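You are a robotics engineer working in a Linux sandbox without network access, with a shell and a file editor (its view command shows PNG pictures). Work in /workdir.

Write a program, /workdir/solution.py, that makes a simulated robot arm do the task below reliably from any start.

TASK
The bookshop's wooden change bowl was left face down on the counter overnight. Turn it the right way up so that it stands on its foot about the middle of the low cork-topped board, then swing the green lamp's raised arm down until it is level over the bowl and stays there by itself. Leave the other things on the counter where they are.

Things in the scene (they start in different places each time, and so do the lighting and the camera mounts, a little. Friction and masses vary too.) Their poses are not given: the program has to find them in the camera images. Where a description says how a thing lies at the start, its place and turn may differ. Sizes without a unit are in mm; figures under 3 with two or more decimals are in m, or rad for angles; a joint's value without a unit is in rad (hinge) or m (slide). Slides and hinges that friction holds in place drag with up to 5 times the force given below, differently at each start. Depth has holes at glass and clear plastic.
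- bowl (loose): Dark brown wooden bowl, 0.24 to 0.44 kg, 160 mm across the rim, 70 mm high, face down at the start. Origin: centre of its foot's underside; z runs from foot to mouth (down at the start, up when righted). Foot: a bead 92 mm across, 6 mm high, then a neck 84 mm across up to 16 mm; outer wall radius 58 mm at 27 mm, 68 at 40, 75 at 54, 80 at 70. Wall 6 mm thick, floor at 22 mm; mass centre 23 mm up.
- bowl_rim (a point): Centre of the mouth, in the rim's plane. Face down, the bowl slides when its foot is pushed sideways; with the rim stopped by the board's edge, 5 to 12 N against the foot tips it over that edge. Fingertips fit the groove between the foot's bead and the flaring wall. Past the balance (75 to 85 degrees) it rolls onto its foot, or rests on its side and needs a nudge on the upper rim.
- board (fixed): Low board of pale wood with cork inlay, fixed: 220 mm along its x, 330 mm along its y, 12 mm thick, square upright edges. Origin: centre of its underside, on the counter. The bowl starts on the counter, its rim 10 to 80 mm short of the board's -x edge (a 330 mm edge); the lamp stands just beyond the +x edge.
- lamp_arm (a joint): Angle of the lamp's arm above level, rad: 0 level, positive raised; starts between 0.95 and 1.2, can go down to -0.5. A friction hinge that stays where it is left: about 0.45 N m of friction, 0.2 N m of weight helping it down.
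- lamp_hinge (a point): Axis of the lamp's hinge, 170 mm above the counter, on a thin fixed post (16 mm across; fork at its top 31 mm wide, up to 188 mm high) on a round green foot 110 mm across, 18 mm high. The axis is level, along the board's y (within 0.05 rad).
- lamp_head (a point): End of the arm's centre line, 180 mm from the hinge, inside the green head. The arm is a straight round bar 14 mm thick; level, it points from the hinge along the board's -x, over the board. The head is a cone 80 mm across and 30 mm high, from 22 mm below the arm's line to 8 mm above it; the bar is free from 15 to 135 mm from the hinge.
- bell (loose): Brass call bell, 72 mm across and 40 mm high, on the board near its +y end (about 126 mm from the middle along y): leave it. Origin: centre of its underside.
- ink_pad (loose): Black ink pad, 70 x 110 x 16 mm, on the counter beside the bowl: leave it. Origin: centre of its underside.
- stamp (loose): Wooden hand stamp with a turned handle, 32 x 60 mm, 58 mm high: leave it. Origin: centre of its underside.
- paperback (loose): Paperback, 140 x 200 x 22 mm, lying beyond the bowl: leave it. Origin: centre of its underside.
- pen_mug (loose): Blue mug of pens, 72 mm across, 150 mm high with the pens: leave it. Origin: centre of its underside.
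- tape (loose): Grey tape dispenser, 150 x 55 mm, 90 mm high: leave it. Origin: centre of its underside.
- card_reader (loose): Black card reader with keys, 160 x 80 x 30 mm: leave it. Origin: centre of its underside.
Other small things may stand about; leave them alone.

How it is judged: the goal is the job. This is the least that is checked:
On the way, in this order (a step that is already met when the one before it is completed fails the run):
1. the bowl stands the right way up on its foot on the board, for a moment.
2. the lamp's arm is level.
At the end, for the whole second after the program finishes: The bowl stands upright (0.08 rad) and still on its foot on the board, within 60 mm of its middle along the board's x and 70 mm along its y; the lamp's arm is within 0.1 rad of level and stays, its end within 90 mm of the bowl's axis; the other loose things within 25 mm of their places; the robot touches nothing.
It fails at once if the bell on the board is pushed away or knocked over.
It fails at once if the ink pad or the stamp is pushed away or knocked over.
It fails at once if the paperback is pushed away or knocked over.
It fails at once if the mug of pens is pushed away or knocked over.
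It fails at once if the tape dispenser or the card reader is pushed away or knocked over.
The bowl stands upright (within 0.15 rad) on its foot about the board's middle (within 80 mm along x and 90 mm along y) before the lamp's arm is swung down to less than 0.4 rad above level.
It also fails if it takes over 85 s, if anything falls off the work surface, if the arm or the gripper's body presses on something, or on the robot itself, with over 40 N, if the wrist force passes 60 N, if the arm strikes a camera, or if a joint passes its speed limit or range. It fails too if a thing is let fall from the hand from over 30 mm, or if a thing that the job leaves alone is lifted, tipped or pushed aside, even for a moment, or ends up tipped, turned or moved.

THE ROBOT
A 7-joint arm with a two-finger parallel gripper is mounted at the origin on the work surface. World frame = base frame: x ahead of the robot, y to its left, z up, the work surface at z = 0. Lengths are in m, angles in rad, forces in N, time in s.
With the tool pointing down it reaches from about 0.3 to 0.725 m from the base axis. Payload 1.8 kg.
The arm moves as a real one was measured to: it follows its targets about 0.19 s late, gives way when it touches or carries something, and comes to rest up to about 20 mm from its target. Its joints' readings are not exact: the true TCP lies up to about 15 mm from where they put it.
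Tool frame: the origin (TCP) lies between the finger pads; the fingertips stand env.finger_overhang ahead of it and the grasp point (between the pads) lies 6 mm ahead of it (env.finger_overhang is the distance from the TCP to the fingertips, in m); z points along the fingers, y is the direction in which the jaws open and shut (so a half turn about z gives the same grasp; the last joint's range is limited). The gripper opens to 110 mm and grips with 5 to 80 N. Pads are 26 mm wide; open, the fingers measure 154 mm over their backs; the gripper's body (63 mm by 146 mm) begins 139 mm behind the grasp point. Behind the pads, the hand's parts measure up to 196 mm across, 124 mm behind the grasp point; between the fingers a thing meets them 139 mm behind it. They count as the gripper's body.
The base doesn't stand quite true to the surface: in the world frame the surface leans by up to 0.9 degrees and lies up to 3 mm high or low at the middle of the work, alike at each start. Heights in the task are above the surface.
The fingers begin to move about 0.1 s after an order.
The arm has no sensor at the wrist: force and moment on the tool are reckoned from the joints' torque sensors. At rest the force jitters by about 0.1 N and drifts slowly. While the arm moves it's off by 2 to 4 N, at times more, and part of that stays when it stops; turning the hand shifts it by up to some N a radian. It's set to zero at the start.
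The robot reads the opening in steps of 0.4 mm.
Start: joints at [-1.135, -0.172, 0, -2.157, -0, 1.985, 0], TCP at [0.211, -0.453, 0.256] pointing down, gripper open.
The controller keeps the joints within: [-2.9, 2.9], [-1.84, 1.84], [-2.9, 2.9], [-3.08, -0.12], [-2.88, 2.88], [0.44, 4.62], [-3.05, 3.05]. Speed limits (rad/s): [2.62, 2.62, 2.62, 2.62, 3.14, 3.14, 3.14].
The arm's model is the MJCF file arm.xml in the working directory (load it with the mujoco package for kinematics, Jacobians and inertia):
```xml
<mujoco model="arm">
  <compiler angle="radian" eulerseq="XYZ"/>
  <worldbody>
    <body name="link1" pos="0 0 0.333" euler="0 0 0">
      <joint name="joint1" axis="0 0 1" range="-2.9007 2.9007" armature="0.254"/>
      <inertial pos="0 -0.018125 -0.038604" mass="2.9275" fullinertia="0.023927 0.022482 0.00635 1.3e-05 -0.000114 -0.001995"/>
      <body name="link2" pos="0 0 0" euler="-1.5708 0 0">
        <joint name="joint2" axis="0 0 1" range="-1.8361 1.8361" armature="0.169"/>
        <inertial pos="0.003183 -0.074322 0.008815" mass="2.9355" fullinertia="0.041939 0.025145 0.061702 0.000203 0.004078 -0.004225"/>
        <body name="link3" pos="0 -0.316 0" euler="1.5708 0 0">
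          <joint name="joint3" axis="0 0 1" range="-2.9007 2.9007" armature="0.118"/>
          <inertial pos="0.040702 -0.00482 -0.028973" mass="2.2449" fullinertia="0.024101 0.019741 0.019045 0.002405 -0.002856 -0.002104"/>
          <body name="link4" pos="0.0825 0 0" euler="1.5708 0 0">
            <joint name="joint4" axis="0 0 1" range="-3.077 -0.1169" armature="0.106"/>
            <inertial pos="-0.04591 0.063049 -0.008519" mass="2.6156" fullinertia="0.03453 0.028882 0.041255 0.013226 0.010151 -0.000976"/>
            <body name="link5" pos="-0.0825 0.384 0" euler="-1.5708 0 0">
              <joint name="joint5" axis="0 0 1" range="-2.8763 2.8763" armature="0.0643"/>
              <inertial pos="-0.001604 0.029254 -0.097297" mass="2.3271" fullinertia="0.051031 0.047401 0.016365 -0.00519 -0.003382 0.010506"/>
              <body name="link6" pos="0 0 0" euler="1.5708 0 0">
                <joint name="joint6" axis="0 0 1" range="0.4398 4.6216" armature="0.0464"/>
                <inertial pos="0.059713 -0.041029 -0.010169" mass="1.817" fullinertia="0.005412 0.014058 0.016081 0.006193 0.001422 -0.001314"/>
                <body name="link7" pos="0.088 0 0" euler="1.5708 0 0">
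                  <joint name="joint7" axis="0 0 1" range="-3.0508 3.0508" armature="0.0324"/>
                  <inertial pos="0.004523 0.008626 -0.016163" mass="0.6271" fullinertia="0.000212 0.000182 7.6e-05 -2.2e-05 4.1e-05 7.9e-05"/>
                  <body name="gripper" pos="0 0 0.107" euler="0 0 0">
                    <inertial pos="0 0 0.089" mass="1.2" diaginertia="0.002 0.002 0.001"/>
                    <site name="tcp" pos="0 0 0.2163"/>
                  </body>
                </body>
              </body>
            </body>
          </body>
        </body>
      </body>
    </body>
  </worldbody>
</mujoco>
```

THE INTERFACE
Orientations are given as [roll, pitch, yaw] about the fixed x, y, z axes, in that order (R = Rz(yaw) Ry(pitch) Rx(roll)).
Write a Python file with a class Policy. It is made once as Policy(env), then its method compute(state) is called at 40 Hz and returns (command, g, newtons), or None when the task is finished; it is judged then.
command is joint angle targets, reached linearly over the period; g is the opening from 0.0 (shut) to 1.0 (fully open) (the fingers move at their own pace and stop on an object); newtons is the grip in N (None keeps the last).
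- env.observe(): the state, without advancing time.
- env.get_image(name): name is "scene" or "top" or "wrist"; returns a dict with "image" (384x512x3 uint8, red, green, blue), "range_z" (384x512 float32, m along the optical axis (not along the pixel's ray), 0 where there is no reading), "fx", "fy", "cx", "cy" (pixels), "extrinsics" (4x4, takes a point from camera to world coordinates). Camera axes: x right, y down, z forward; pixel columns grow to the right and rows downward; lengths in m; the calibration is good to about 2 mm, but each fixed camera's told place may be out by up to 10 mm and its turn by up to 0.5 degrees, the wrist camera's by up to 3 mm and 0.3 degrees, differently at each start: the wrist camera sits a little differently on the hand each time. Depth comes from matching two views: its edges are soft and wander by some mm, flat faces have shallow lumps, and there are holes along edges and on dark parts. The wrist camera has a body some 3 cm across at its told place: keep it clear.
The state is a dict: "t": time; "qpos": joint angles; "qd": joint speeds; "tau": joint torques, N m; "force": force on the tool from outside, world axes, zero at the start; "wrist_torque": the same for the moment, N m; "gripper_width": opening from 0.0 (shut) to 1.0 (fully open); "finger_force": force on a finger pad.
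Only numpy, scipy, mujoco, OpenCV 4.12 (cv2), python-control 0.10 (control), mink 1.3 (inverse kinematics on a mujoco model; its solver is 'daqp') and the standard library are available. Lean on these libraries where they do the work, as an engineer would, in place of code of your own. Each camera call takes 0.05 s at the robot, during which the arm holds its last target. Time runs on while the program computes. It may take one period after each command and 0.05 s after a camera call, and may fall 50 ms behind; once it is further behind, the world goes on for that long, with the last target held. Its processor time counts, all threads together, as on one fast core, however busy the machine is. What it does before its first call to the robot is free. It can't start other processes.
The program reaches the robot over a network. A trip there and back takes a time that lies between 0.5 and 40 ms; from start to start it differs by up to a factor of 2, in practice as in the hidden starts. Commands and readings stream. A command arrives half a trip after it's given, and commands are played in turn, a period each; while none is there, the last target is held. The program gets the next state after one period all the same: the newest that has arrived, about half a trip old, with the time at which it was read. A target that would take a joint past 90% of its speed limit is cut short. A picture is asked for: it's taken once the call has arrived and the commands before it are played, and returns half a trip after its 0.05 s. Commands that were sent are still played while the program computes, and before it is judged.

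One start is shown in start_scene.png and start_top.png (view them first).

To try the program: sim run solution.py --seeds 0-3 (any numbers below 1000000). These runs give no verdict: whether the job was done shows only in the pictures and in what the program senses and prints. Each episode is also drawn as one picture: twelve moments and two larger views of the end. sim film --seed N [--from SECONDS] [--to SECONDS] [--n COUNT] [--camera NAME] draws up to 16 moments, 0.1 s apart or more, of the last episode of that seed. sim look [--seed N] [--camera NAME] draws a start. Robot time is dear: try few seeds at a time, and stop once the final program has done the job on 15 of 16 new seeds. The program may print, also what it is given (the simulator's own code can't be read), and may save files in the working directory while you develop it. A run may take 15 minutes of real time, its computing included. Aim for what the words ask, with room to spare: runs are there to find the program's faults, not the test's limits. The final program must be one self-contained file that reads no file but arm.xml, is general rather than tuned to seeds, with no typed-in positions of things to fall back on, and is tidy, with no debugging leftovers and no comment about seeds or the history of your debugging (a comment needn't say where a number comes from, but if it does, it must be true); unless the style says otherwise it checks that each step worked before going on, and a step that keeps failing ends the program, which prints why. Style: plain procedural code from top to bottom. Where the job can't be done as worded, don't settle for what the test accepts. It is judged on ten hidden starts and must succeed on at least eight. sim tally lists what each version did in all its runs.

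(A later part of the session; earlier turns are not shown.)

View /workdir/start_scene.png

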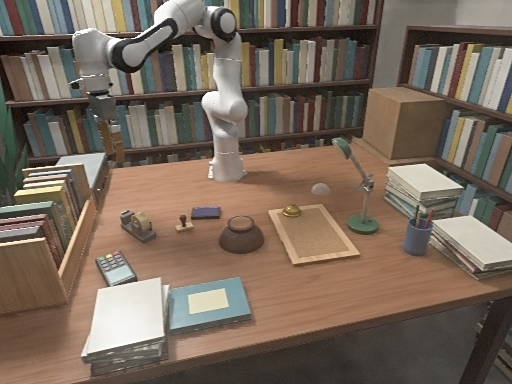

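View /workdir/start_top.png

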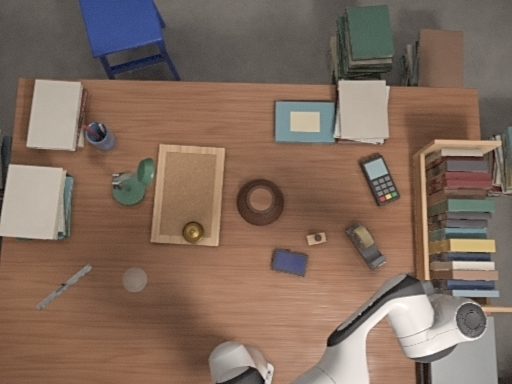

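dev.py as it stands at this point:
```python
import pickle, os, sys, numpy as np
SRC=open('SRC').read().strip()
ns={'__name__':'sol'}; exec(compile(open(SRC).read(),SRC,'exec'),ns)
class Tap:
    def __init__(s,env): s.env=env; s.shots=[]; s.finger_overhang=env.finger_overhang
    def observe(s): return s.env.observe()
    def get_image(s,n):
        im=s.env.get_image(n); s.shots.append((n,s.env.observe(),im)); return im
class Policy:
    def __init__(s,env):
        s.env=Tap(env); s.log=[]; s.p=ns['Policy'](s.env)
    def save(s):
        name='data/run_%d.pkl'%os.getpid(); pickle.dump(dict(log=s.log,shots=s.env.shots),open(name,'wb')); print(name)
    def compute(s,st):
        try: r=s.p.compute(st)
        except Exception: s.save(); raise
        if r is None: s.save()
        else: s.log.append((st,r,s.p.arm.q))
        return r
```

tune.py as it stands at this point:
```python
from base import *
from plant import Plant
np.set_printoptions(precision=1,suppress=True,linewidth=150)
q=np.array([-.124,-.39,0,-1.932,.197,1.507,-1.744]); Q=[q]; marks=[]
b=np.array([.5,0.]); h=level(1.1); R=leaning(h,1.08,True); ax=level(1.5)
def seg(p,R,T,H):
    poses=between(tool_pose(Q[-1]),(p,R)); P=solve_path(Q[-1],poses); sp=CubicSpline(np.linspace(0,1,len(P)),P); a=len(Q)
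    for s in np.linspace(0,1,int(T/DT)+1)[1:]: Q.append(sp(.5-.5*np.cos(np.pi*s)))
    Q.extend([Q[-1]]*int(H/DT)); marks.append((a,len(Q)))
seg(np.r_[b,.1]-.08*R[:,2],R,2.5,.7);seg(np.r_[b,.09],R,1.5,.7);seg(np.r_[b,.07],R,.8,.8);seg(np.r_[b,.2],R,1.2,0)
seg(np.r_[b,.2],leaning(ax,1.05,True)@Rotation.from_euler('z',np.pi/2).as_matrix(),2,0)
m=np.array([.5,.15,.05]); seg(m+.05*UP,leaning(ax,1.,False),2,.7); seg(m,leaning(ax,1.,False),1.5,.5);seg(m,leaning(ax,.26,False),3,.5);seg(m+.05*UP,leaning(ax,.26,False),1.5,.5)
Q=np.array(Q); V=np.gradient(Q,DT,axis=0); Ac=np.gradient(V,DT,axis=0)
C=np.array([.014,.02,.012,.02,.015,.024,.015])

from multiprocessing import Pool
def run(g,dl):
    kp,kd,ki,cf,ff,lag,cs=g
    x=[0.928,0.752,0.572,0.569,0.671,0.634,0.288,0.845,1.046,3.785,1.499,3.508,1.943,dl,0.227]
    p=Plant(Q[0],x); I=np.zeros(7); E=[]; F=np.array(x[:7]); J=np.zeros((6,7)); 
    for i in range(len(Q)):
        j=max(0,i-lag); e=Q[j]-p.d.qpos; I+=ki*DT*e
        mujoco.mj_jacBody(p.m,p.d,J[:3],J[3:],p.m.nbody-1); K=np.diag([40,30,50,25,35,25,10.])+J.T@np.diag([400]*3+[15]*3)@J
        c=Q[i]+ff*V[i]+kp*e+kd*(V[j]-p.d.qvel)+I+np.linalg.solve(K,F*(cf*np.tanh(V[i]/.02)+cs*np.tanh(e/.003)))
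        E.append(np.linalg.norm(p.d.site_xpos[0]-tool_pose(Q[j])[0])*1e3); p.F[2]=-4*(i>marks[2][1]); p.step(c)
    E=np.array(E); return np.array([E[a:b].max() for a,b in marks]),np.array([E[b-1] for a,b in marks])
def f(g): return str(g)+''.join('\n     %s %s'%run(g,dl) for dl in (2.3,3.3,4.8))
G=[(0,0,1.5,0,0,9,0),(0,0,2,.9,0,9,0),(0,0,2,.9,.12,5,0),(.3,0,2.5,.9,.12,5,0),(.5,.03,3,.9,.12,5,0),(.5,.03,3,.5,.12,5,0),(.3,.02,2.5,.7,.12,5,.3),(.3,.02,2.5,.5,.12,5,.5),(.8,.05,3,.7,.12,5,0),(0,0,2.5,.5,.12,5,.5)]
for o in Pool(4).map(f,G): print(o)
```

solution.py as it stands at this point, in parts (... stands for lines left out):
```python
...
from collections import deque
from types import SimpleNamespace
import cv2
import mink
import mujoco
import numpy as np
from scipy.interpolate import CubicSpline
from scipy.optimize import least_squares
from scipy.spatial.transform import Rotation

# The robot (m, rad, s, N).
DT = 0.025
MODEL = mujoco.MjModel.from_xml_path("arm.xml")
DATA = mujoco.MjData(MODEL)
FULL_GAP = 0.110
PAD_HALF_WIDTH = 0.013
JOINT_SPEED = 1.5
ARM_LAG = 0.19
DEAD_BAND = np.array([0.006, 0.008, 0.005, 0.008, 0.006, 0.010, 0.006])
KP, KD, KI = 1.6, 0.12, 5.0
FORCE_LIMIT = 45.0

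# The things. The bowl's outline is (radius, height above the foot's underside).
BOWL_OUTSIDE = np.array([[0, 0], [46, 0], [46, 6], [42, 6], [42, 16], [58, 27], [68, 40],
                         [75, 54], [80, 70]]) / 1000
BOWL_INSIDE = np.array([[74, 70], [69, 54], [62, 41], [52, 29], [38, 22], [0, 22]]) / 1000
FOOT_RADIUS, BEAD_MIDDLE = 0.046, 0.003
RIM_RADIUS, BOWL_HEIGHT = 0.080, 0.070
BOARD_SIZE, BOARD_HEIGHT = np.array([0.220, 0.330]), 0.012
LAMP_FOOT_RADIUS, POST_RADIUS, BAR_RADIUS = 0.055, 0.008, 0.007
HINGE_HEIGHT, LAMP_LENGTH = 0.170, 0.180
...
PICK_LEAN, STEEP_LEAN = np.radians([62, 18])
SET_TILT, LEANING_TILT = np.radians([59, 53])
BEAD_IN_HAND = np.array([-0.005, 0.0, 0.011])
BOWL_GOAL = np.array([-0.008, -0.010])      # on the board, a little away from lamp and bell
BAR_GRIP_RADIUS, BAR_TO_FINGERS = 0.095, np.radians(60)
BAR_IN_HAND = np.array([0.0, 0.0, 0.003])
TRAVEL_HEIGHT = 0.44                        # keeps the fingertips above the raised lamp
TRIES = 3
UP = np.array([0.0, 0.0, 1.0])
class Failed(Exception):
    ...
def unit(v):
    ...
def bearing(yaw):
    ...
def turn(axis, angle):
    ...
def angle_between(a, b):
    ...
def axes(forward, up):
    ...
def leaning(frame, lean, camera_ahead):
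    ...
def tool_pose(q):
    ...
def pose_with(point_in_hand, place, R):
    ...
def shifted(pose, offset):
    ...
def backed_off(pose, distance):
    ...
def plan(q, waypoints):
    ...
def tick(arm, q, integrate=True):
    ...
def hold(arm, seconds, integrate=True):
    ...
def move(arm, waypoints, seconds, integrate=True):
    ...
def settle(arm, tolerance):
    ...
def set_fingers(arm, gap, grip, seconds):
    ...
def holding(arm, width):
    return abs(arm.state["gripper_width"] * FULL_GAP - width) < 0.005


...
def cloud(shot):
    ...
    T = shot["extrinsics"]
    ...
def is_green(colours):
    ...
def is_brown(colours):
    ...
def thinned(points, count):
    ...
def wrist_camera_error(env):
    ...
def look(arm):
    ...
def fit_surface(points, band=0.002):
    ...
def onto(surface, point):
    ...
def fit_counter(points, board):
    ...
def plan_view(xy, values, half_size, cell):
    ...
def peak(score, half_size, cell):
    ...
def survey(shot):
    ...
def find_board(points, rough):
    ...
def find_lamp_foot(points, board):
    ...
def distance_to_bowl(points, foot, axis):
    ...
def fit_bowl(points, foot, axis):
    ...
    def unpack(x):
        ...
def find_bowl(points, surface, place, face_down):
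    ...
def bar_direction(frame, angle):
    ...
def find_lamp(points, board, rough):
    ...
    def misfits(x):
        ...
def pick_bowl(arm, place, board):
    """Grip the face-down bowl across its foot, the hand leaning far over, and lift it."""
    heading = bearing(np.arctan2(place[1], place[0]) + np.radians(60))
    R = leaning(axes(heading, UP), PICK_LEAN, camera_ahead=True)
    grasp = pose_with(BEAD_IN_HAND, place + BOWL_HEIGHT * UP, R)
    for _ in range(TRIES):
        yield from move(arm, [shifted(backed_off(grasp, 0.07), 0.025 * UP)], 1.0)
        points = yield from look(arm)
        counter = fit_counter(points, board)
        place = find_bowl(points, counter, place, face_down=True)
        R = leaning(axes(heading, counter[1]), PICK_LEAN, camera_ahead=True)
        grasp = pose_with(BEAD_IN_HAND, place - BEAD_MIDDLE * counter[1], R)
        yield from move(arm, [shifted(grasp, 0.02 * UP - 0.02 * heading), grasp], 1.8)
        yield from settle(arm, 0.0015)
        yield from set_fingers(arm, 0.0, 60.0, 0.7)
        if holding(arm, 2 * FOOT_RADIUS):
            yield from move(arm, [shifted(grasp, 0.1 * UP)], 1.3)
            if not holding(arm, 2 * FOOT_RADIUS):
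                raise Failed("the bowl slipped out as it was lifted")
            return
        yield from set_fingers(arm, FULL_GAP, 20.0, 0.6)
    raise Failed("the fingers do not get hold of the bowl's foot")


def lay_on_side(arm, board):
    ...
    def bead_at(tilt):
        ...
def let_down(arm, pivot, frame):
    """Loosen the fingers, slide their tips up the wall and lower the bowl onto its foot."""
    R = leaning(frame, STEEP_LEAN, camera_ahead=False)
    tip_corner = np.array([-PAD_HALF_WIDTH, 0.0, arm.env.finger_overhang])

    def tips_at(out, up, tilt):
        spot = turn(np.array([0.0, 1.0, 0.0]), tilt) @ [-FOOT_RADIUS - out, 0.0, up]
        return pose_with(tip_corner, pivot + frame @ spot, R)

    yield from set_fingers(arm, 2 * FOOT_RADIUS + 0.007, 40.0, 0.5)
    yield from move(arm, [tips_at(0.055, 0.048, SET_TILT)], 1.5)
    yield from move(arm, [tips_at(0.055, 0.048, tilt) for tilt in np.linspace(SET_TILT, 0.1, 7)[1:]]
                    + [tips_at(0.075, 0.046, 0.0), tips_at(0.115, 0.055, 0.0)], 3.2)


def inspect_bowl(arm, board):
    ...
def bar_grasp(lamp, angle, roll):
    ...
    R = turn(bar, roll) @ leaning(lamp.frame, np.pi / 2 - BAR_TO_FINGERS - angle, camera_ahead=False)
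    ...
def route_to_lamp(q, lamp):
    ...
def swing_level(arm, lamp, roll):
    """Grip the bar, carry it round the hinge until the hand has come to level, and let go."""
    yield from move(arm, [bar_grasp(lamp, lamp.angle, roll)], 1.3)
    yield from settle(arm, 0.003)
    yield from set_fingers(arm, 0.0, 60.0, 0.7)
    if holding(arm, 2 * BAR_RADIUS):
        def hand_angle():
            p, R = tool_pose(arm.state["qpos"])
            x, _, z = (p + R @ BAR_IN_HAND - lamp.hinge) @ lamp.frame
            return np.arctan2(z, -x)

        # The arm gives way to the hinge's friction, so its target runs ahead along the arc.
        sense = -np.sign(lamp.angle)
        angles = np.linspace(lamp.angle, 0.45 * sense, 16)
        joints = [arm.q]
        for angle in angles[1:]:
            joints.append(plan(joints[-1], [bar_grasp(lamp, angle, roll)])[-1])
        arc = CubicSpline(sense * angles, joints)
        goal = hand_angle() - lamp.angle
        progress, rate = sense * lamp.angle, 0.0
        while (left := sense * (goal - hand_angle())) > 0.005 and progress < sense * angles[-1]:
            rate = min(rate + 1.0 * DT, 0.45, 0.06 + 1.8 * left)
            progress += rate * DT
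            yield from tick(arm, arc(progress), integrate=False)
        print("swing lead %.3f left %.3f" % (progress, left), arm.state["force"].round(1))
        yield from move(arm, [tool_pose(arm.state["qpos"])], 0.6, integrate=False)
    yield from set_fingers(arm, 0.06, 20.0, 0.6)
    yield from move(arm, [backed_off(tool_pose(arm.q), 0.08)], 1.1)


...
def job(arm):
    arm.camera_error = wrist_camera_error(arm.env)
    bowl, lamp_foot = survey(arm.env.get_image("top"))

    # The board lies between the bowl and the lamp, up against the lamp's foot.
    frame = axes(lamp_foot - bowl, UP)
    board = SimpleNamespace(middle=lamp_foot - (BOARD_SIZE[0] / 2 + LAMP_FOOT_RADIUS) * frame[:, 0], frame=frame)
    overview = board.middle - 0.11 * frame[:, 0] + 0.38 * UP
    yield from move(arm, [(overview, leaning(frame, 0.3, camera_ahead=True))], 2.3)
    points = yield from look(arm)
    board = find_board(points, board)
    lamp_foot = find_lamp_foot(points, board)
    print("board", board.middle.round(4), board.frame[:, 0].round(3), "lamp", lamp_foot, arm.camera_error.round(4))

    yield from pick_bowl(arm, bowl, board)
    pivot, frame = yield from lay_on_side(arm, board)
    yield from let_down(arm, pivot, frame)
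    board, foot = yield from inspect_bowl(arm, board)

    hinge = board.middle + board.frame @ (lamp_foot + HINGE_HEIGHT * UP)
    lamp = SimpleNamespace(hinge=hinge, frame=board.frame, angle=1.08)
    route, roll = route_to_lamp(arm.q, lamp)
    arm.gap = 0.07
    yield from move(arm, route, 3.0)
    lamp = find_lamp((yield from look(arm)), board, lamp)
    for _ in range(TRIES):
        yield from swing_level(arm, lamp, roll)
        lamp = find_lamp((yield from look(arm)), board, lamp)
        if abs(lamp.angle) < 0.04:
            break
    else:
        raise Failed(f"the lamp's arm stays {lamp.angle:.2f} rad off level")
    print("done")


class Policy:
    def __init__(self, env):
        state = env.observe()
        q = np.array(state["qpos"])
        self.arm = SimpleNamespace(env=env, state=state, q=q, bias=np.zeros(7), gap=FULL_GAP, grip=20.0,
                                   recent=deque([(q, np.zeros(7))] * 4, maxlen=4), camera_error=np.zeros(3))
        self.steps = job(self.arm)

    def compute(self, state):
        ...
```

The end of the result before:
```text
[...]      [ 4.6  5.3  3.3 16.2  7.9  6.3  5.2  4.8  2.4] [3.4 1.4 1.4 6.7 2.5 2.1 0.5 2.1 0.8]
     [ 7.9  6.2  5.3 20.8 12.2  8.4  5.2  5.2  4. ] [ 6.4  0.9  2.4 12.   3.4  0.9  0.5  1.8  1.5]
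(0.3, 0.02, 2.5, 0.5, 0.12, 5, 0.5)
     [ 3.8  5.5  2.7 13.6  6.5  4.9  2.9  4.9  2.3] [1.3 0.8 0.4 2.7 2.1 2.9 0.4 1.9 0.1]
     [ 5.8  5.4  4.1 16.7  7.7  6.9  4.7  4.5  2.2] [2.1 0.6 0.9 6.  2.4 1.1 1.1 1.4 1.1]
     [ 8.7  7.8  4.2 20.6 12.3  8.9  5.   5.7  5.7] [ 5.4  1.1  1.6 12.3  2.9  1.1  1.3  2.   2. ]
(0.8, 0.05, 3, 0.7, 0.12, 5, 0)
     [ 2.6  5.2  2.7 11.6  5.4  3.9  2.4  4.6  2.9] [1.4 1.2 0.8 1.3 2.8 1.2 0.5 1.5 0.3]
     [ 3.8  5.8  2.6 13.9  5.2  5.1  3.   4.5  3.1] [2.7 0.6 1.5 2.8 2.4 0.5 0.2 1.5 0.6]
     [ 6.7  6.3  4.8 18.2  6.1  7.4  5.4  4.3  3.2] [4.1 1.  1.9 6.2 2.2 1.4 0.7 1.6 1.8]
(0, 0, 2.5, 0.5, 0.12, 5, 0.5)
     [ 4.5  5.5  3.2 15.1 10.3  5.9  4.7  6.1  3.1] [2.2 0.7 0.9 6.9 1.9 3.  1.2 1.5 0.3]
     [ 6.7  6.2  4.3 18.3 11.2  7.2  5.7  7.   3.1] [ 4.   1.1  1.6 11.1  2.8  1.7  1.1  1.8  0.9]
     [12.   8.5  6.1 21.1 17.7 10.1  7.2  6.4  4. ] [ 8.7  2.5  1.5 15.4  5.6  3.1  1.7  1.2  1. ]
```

```bash
cd /workdir; sed -e 's/np.linalg.solve(K,F\*(cf\*np.tanh(V\[i\]\/.02)+cs\*np.tanh(e\/.003)))/cf*np.array([.012,.01,.006,.01,.015,.018,.015])*np.tanh(V[i]\/.02)/' -e 's/^G=.*/G=[(.5,.03,3,.6,.12,5,0),(.5,.03,3,1,.12,5,0),(.5,.03,3,1,.12,6,0),(.6,.04,3,1,.12,6,0),(1.2,.08,6,1,.12,6,0)]/' tune.py > tune2.py; python tune2.py
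python - <<'E'
s=open('solution.py').read()
s=s.replace('''ARM_LAG = 0.19
DEAD_BAND = np.array([0.006, 0.008, 0.005, 0.008, 0.006, 0.010, 0.006])
KP, KD, KI = 1.6, 0.12, 5.0''','''LEAD, DELAY_TICKS = 0.12, 6                 # the arm's lag: the part made up for, and the rest
DEAD_BAND = np.array([0.012, 0.010, 0.006, 0.010, 0.015, 0.018, 0.015])
KP, KD, KI = 0.5, 0.03, 3.0''').replace("ARM_LAG","LEAD").replace("[(q, np.zeros(7))] * 4, maxlen=4)","[(q, np.zeros(7))], maxlen=DELAY_TICKS + 1)")
s=s.replace('''    for _ in range(TRIES):
        yield from move(arm, [shifted(backed_off(grasp, 0.07), 0.025 * UP)], 1.0)''','''    for _ in range(TRIES):
        yield from move(arm, [shifted(backed_off(grasp, 0.07), 0.025 * UP)], 2.2)''').replace("JOINT_SPEED = 1.5","JOINT_SPEED = 1.4")
open('solution.py','w').write(s)
E
sed -i 's/k=8;/k=6;/' show.py
```

```text
(0.5, 0.03, 3, 0.6, 0.12, 5, 0)
     [ 4.3  6.5  2.5 13.5  7.3  3.7  2.8  5.5  4. ] [2.1 2.3 1.2 3.5 2.7 2.5 0.4 2.7 1.2]
     [ 5.3  7.1  3.4 16.5  7.5  5.5  3.8  5.2  4.1] [3.7 2.9 1.4 6.  2.9 3.8 0.8 2.2 1.1]
     [ 8.2  8.5  5.8 21.5 11.   5.2  5.7  4.9  5.5] [ 6.4  3.   2.2 10.9  3.4  5.2  1.2  3.9  1.7]
(0.5, 0.03, 3, 1, 0.12, 5, 0)
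     [ 6.3  3.7  2.9 12.3  7.4  5.4  4.3  4.4  3.7] [2.7 2.9 0.6 4.3 2.7 4.3 1.  2.7 1.6]
     [ 6.   4.8  3.8 15.8  7.6  6.3  5.7  4.3  4.5] [4.2 2.5 1.1 6.8 3.  5.9 1.2 3.3 1.5]
     [ 8.8  7.4  6.3 20.6 11.7  7.8  7.2  5.1  5.1] [ 6.6  4.1  1.6 11.5  3.8  7.4  1.7  5.1  2.2]
(0.5, 0.03, 3, 1, 0.12, 6, 0)
     [7.4 3.7 3.3 9.6 8.  5.8 4.7 4.7 4.5] [1.9 3.4 0.7 2.9 2.7 4.7 1.2 2.9 2.4]
     [ 6.8  3.8  3.1 12.6  8.   5.6  5.2  4.6  4.8] [3.1 2.9 0.8 4.9 2.8 5.2 1.3 3.3 1.8]
     [ 7.3  6.2  4.9 17.9  9.5  7.2  7.   4.5  5. ] [5.5 4.4 1.4 9.5 3.6 7.1 1.5 3.6 1.9]
(0.6, 0.04, 3, 1, 0.12, 6, 0)
     [6.9 3.7 3.  9.4 7.3 5.4 4.4 4.5 4.5] [1.8 3.1 0.8 2.4 2.5 4.4 1.2 2.4 2.3]
     [ 6.2  3.8  2.7 12.5  7.   5.3  4.2  4.6  4.3] [3.  2.5 0.6 3.9 2.7 4.2 1.1 2.9 1.6]
     [ 7.   5.8  4.4 17.2  7.6  6.8  6.5  4.3  4.5] [5.4 3.9 1.3 7.6 3.1 6.6 1.4 2.9 1.6]
(1.2, 0.08, 6, 1, 0.12, 6, 0)
     [5.1 3.9 2.5 7.3 4.6 4.3 2.2 4.2 2.9] [1.3 1.3 0.4 1.  1.5 2.2 1.2 1.5 1.6]
     [ 4.8  4.4  3.4 10.3  6.5  4.6  2.9  4.4  3. ] [0.4 1.  1.2 1.1 1.6 1.1 1.  2.2 1.1]
     [13.6 10.2  8.3 15.  10.8 15.2 12.6  7.4  2.8] [7.2 6.1 4.5 7.7 3.1 7.1 2.9 1.7 2.5]
```

```bash
cd /workdir; sed -i 's/KP, KD, KI = .*/KP, KD, KI = 0.6, 0.04, 3.3/; s/^DEAD_BAND = .*/DEAD_BAND = np.array([0.008, 0.007, 0.004, 0.007, 0.011, 0.013, 0.011])/' solution.py; sim run dev.py --seeds 1-1; python show.py
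```

```text
seed 1: ran (23.02 s, 0.3 s of it while the program computed)
  peaks (forces smoothed over 0.04 s; joint_speed as a share of its limit): {'wrist_N': 2.76, 'joint_speed': 0.46}
  printed:
    board [0.4704 0.1989 0.0215] [-0.222  0.975 -0.013] lamp [ 0.1935 -0.0015 -0.012 ] [-0.0018 -0.0022  0.    ]
    bowl [ 0.5353 -0.018   0.0745] tilt 0.011 share 0.97 h 0.0695
    bowl [ 0.5295 -0.0191  0.0741] tilt 0.036 share 0.97 h 0.0699
    bowl [ 0.529  -0.0202  0.0742] tilt 0.036 share 0.97 h 0.0701
    Stopped at 21.7 s: the fingers do not get hold of the bowl's foot
    data/run_6429.pkl
seed 1 drawn, picture: /workdir/pics/film_10_1.png
1 run
```

View /workdir/pics/film_10_1.png

View /workdir/pics/m2.png

```bash
cd /workdir; sim film --seed 1 --from 8 --to 10.4 --n 9 --camera wrist
```

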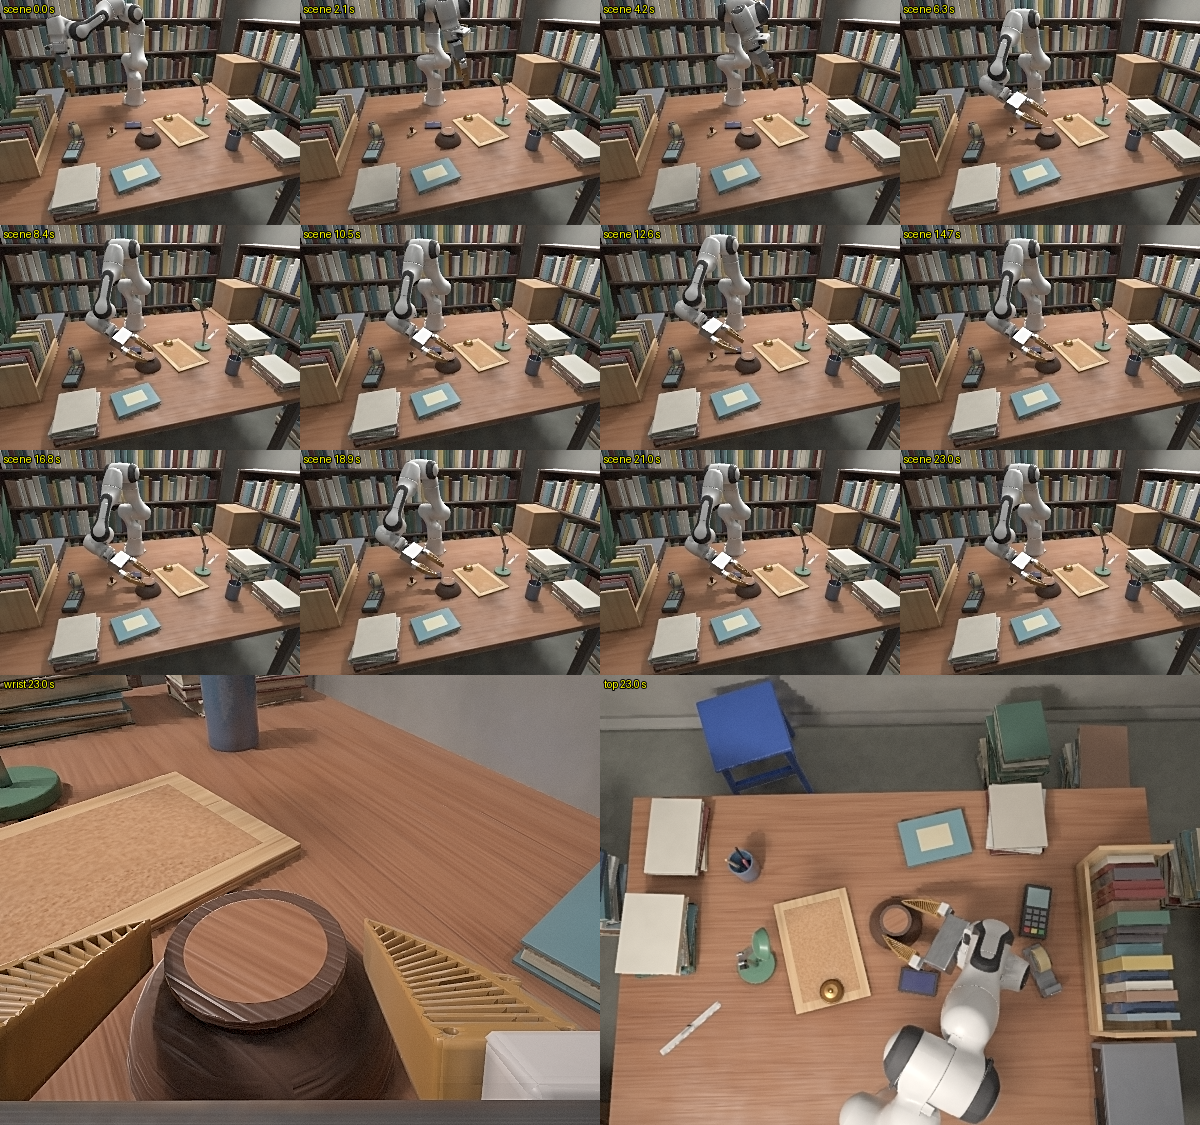

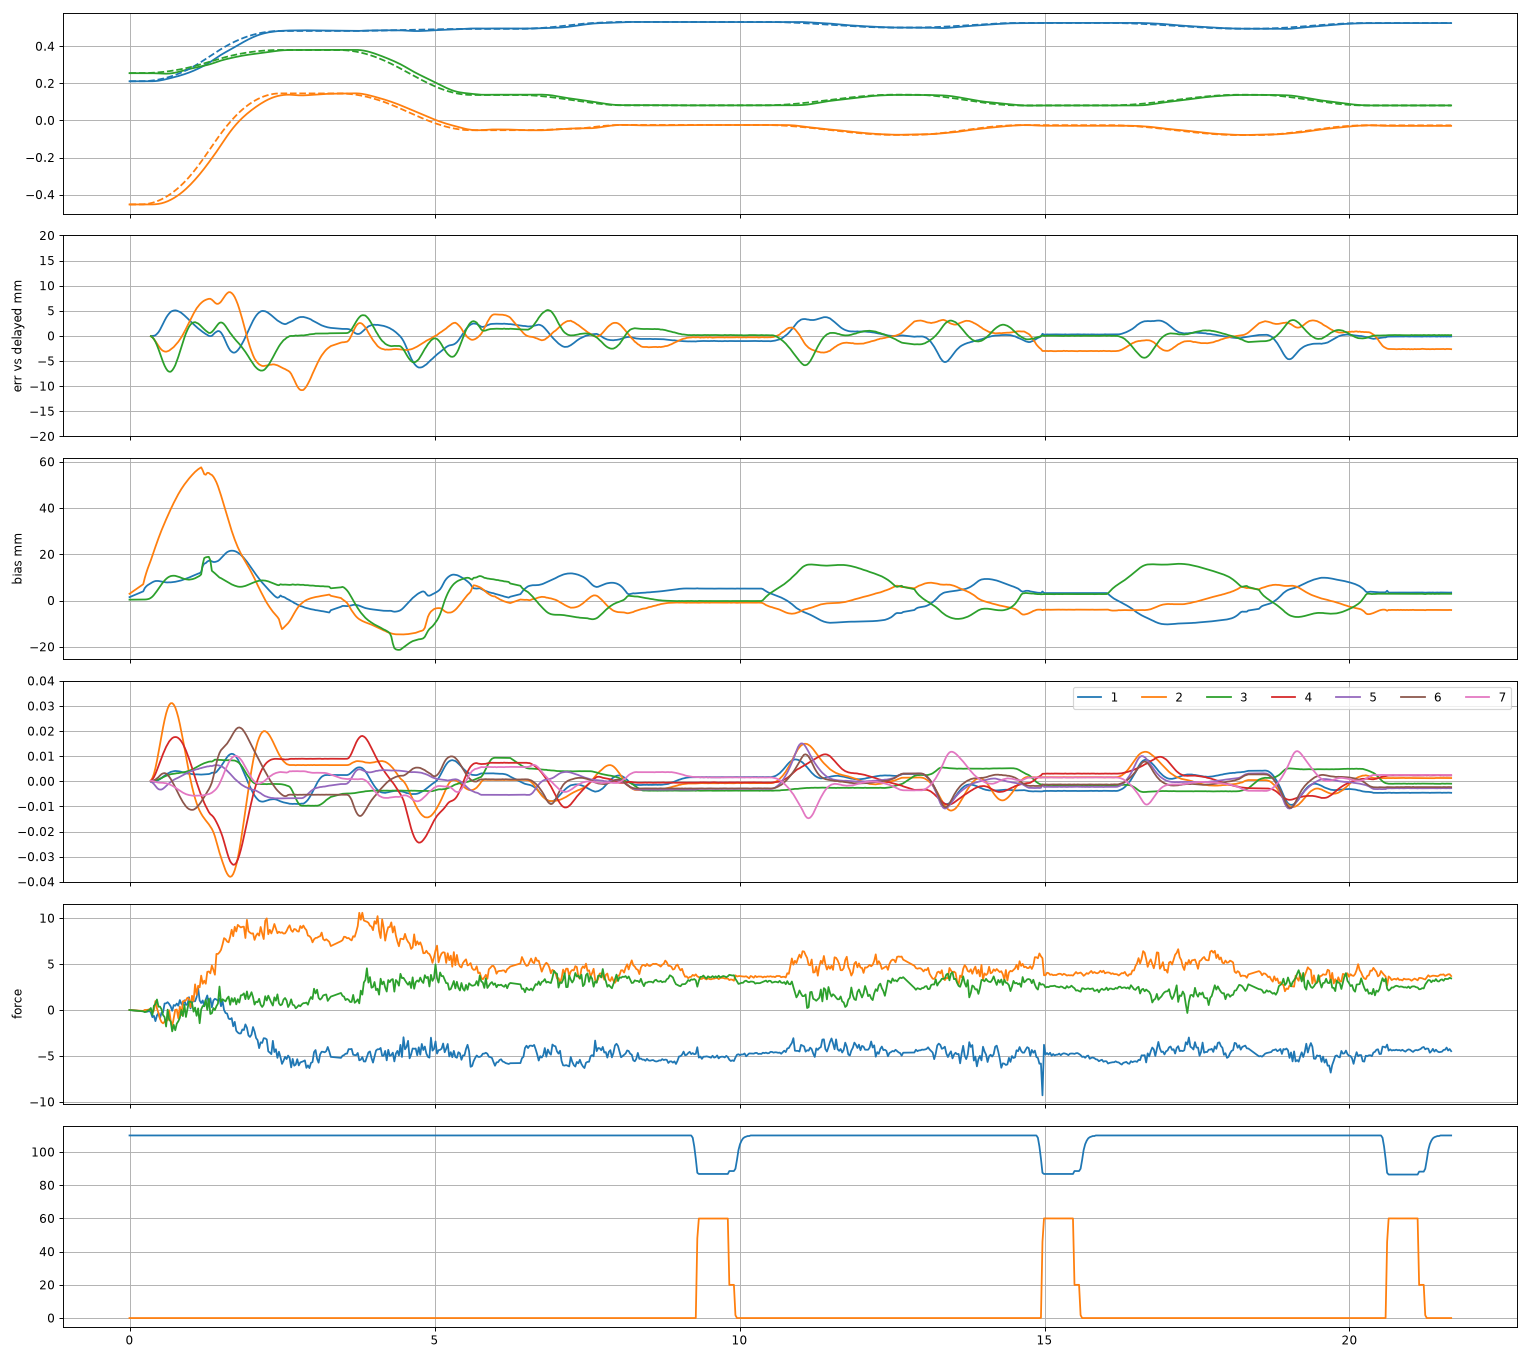

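```text
picture: /workdir/pics/part_0_1.png
```

```bash
cd /workdir; python - <<'E'
s=open('solution.py').read()
s=s.replace('''    return abs(arm.state["gripper_width"] * FULL_GAP - width) < 0.005''','''    """Whether the fingers have stopped on something this wide; they give a little under the grip."""
    return -0.010 < arm.state["gripper_width"] * FULL_GAP - width < 0.005''')
s=s.replace("set_fingers(arm, 2 * FOOT_RADIUS + 0.007, 40.0, 0.5)","set_fingers(arm, 2 * FOOT_RADIUS + 0.005, 40.0, 0.5)")
s=s.replace("set_fingers(arm, 0.0, 60.0, 0.7)\n        if holding(arm, 2 * FOOT","set_fingers(arm, 0.0, 60.0, 0.5)\n        if holding(arm, 2 * FOOT")
open('solution.py','w').write(s)
E
sim run dev.py --seeds 1-1; python show.py
```

```text
seed 1: ran (42.08 s, 0.28 s of it while the program computed)
  peaks (forces smoothed over 0.04 s; joint_speed as a share of its limit): {'wrist_N': 8.6, 'joint_speed': 0.54}
  printed:
    board [0.4704 0.1989 0.0215] [-0.222  0.975 -0.014] lamp [ 0.1935 -0.0015 -0.012 ] [-0.0018 -0.0022  0.    ]
    bowl [ 0.5349 -0.0182  0.0745] tilt 0.007 share 0.98 h 0.0696
    board top moved -0.0043 [-0.032  0.003  0.999]
    in hand [-0.0034  0.0005  0.0133] angle 60.9 share 0.98 [-0.874 -0.     0.486]
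    bowl [0.4809 0.2001 0.0229] tilt 0.029 share 0.97 h 0.0004
    on board [-0.0057 -0.0091  0.0004]
    lamp [ 0.0068 -0.0049 -0.0392  1.1073] share 0.83 n 441
    swing lead 0.008 left 0.004 [-2.6 -7.   2.4]
    lamp [-0.0055  0.0069  0.0117  0.0238] share 0.75 n 410
    done
    data/run_7519.pkl
seed 1 drawn, picture: /workdir/pics/film_11_1.png
1 run
```

View /workdir/pics/film_11_1.png

View /workdir/pics/m2.png

View /workdir/pics/m.png

```bash
cd /workdir; sim film --seed 1 --from 16 --to 27.5 --n 16 --camera scene
```

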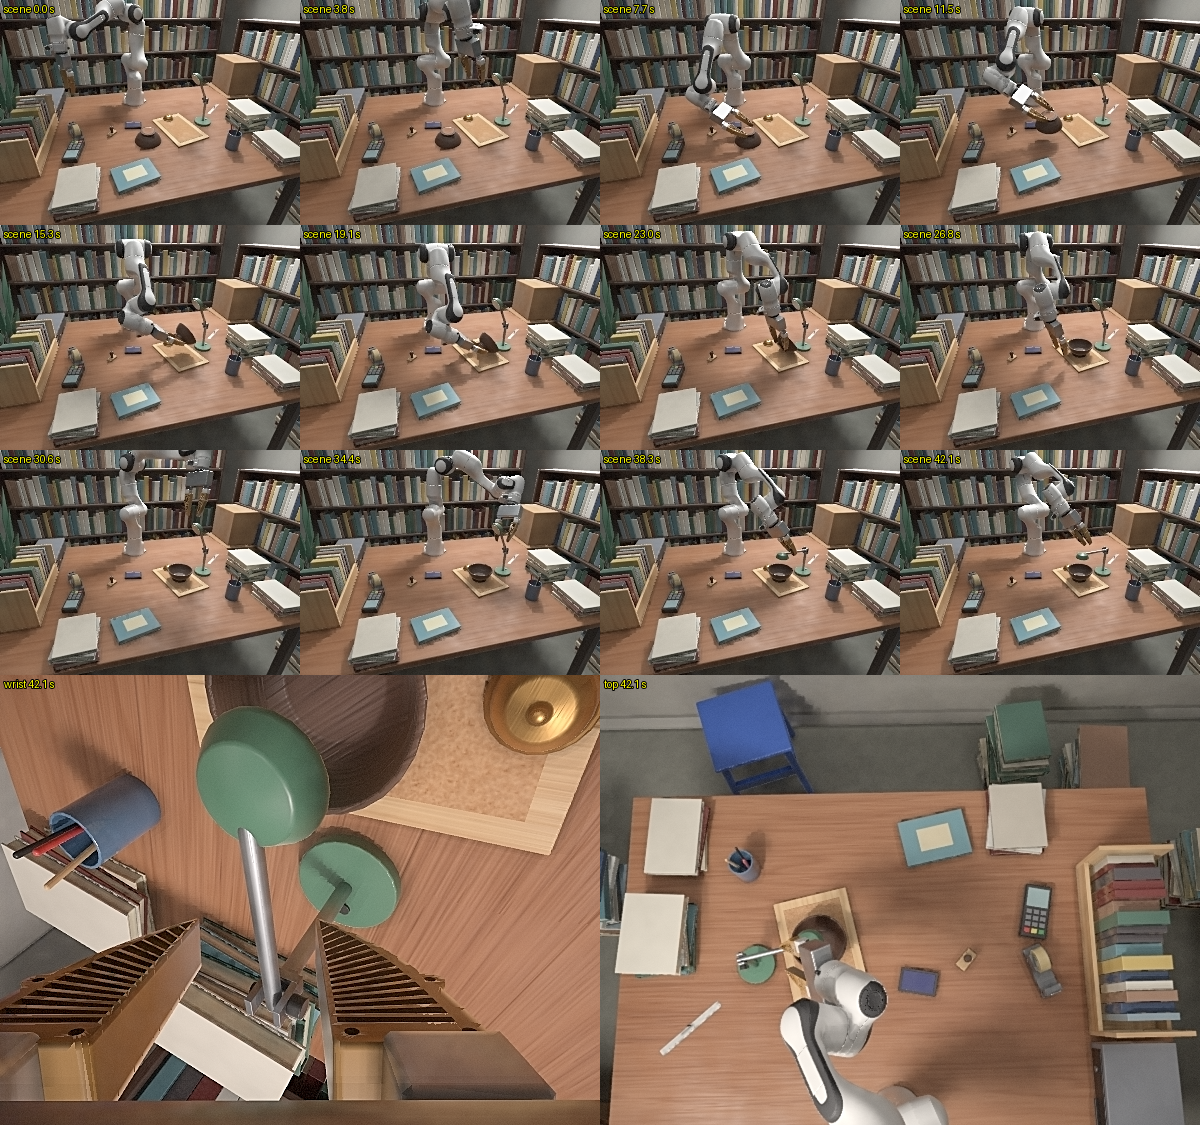

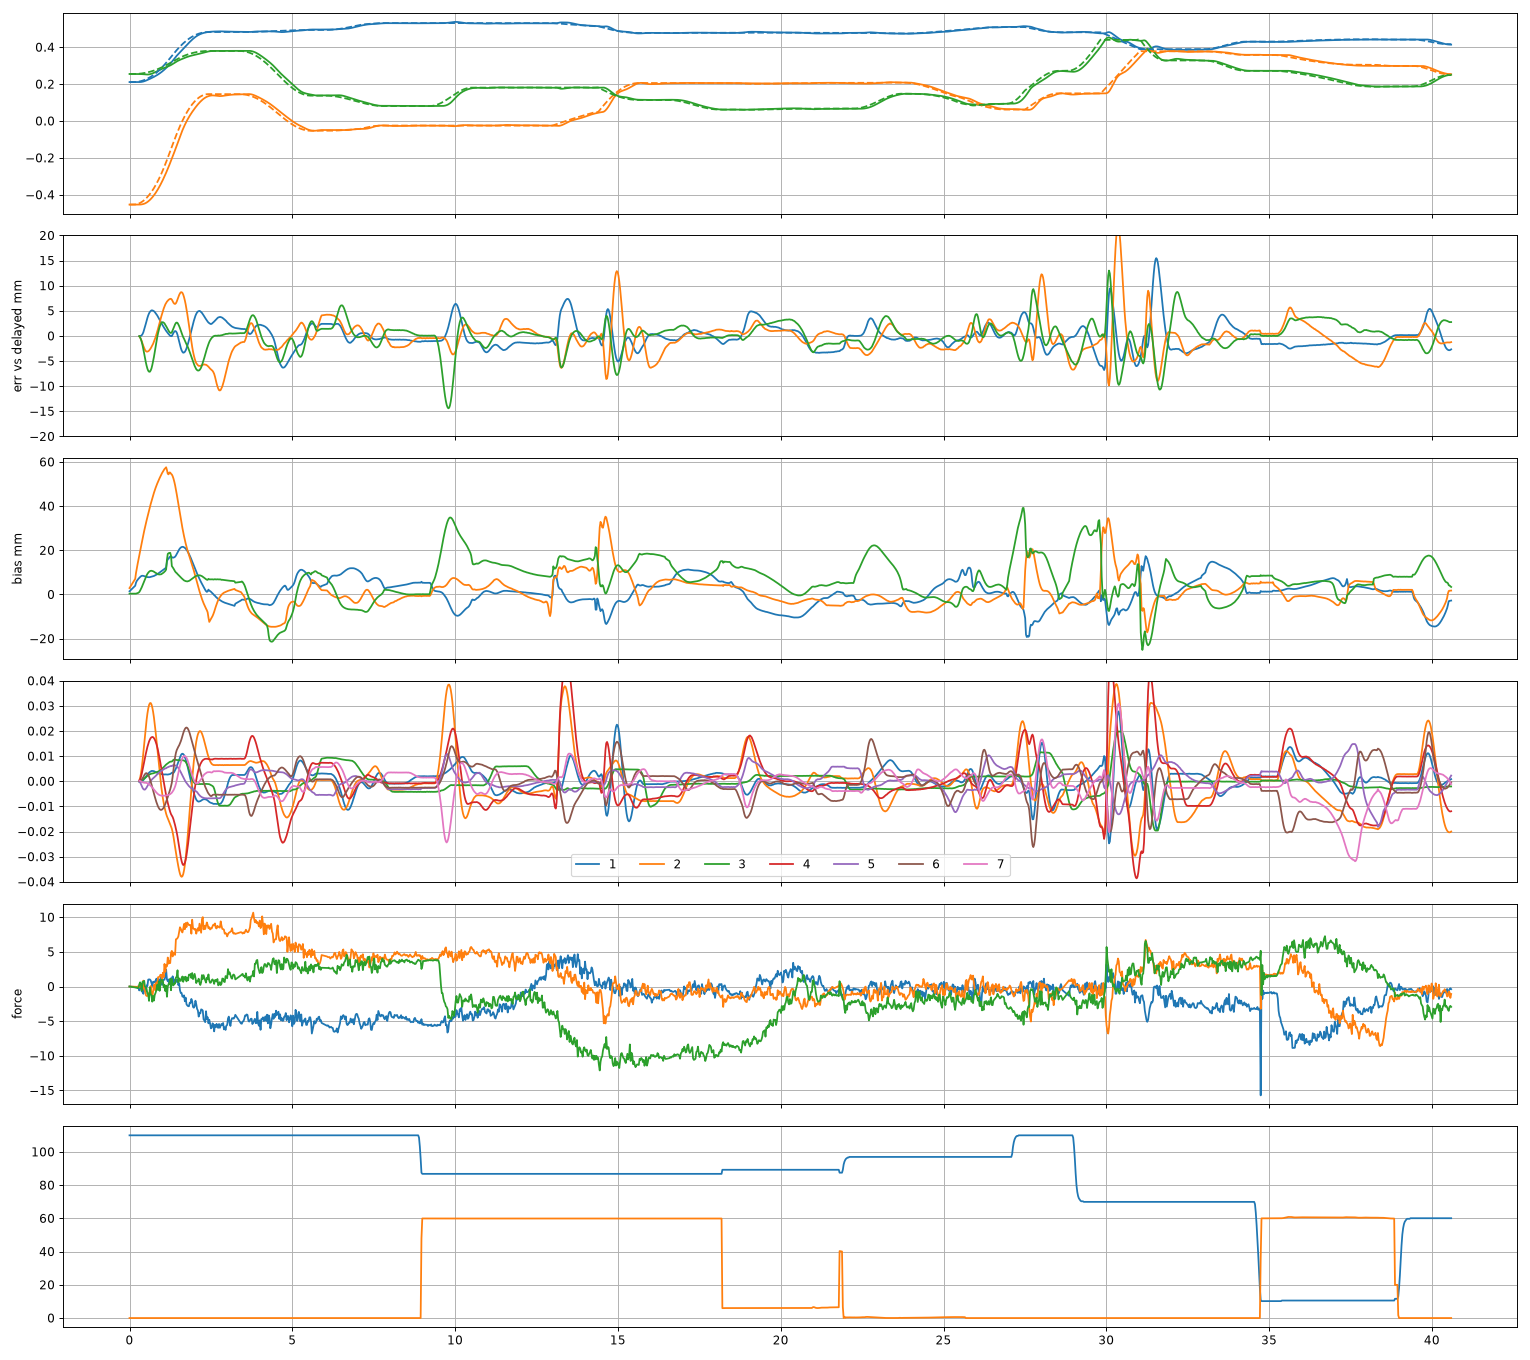

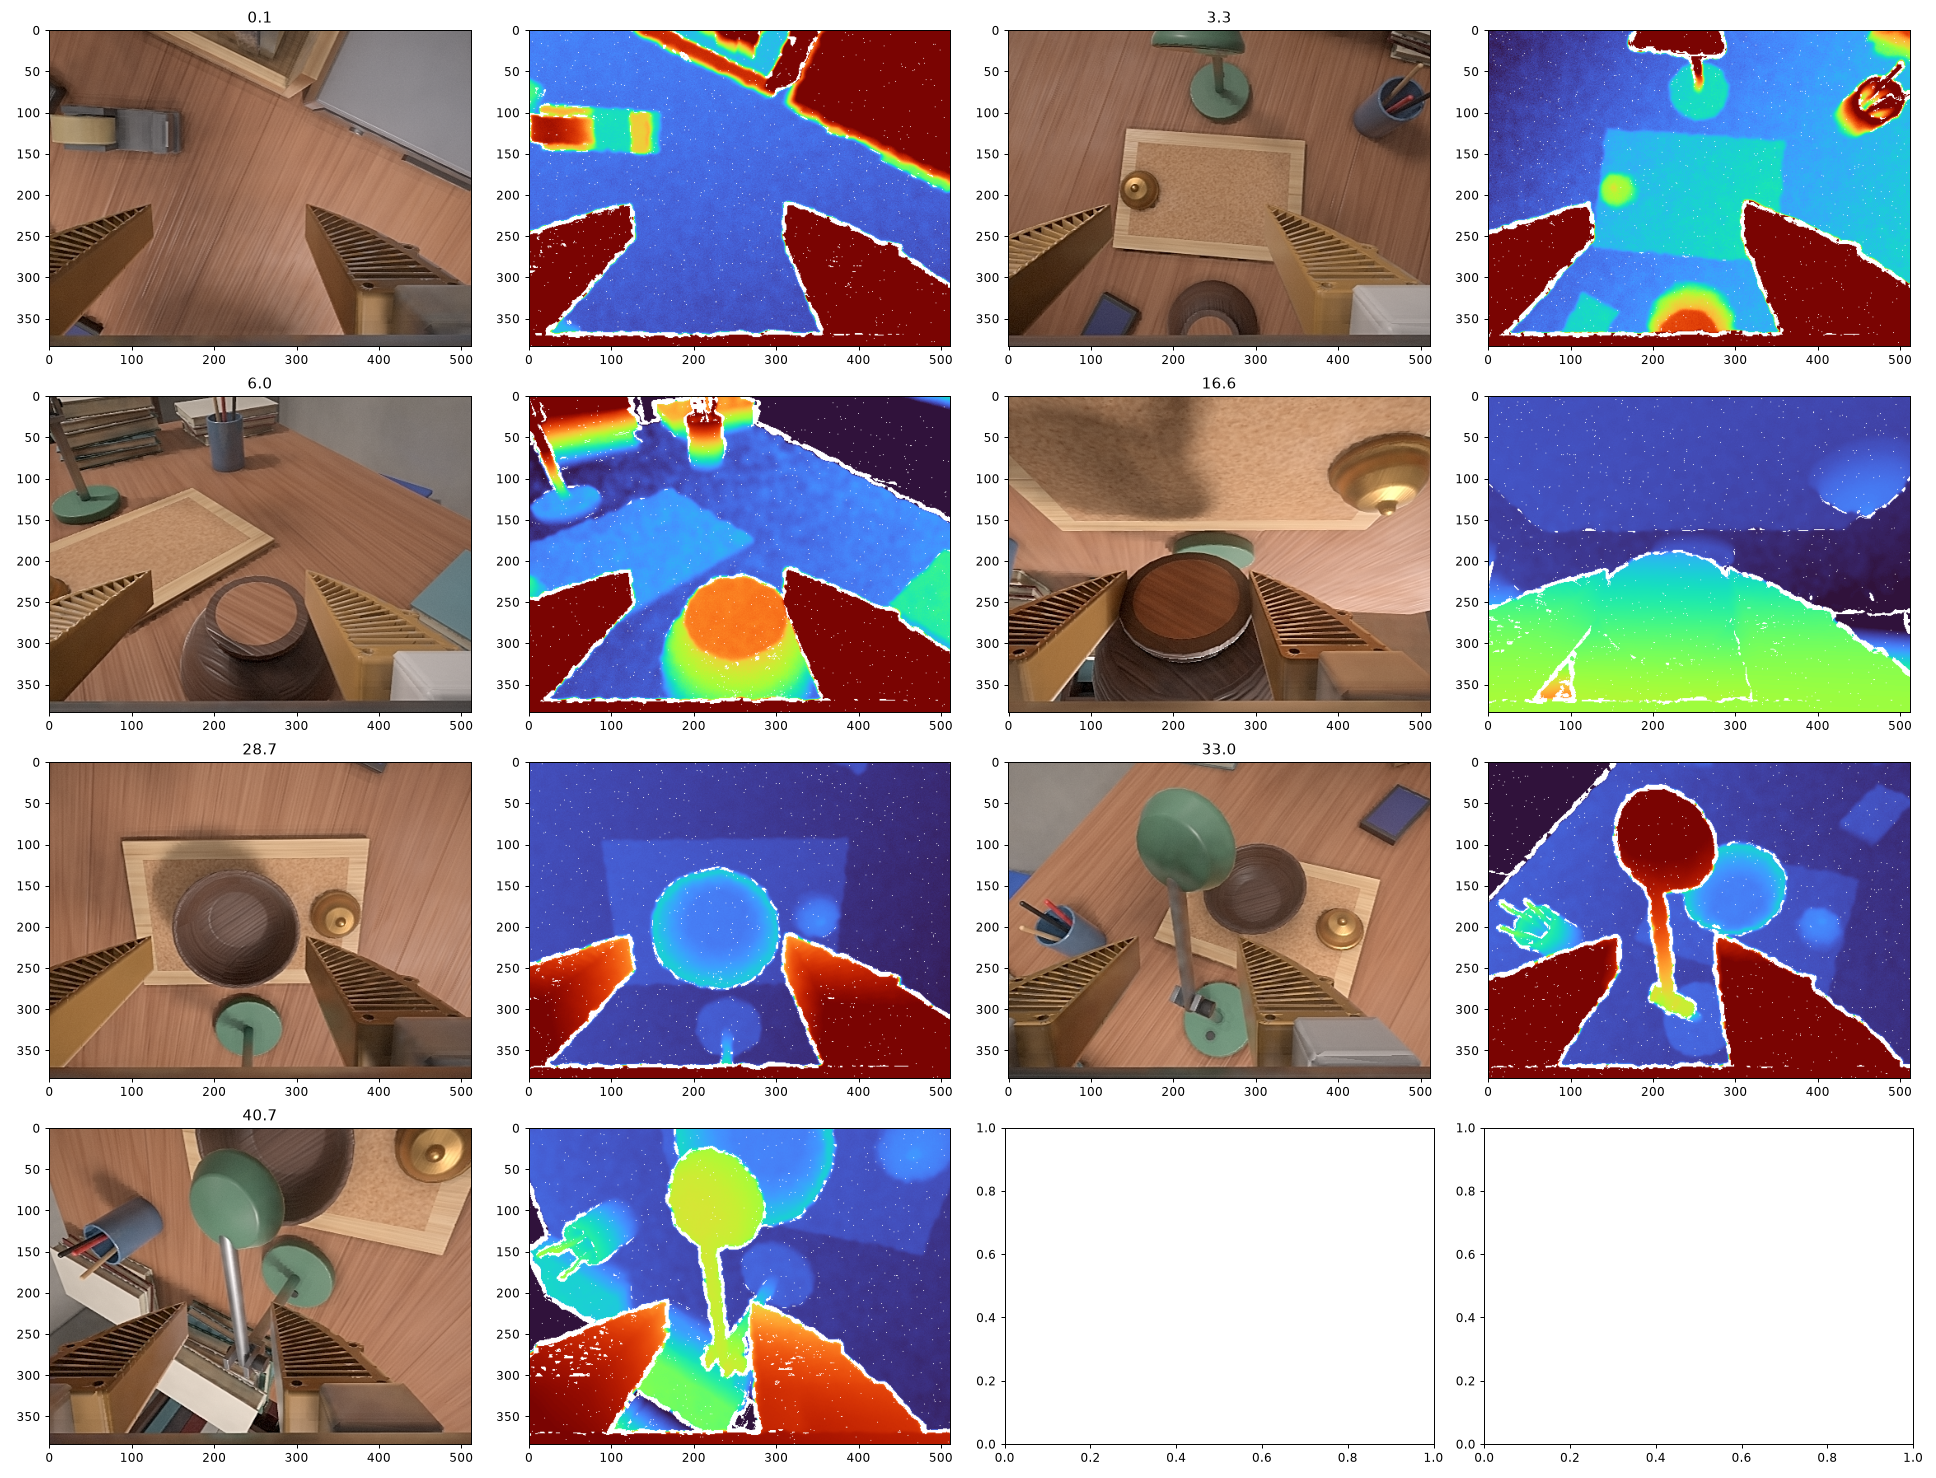

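```text
picture: /workdir/pics/part_1_1.png
```

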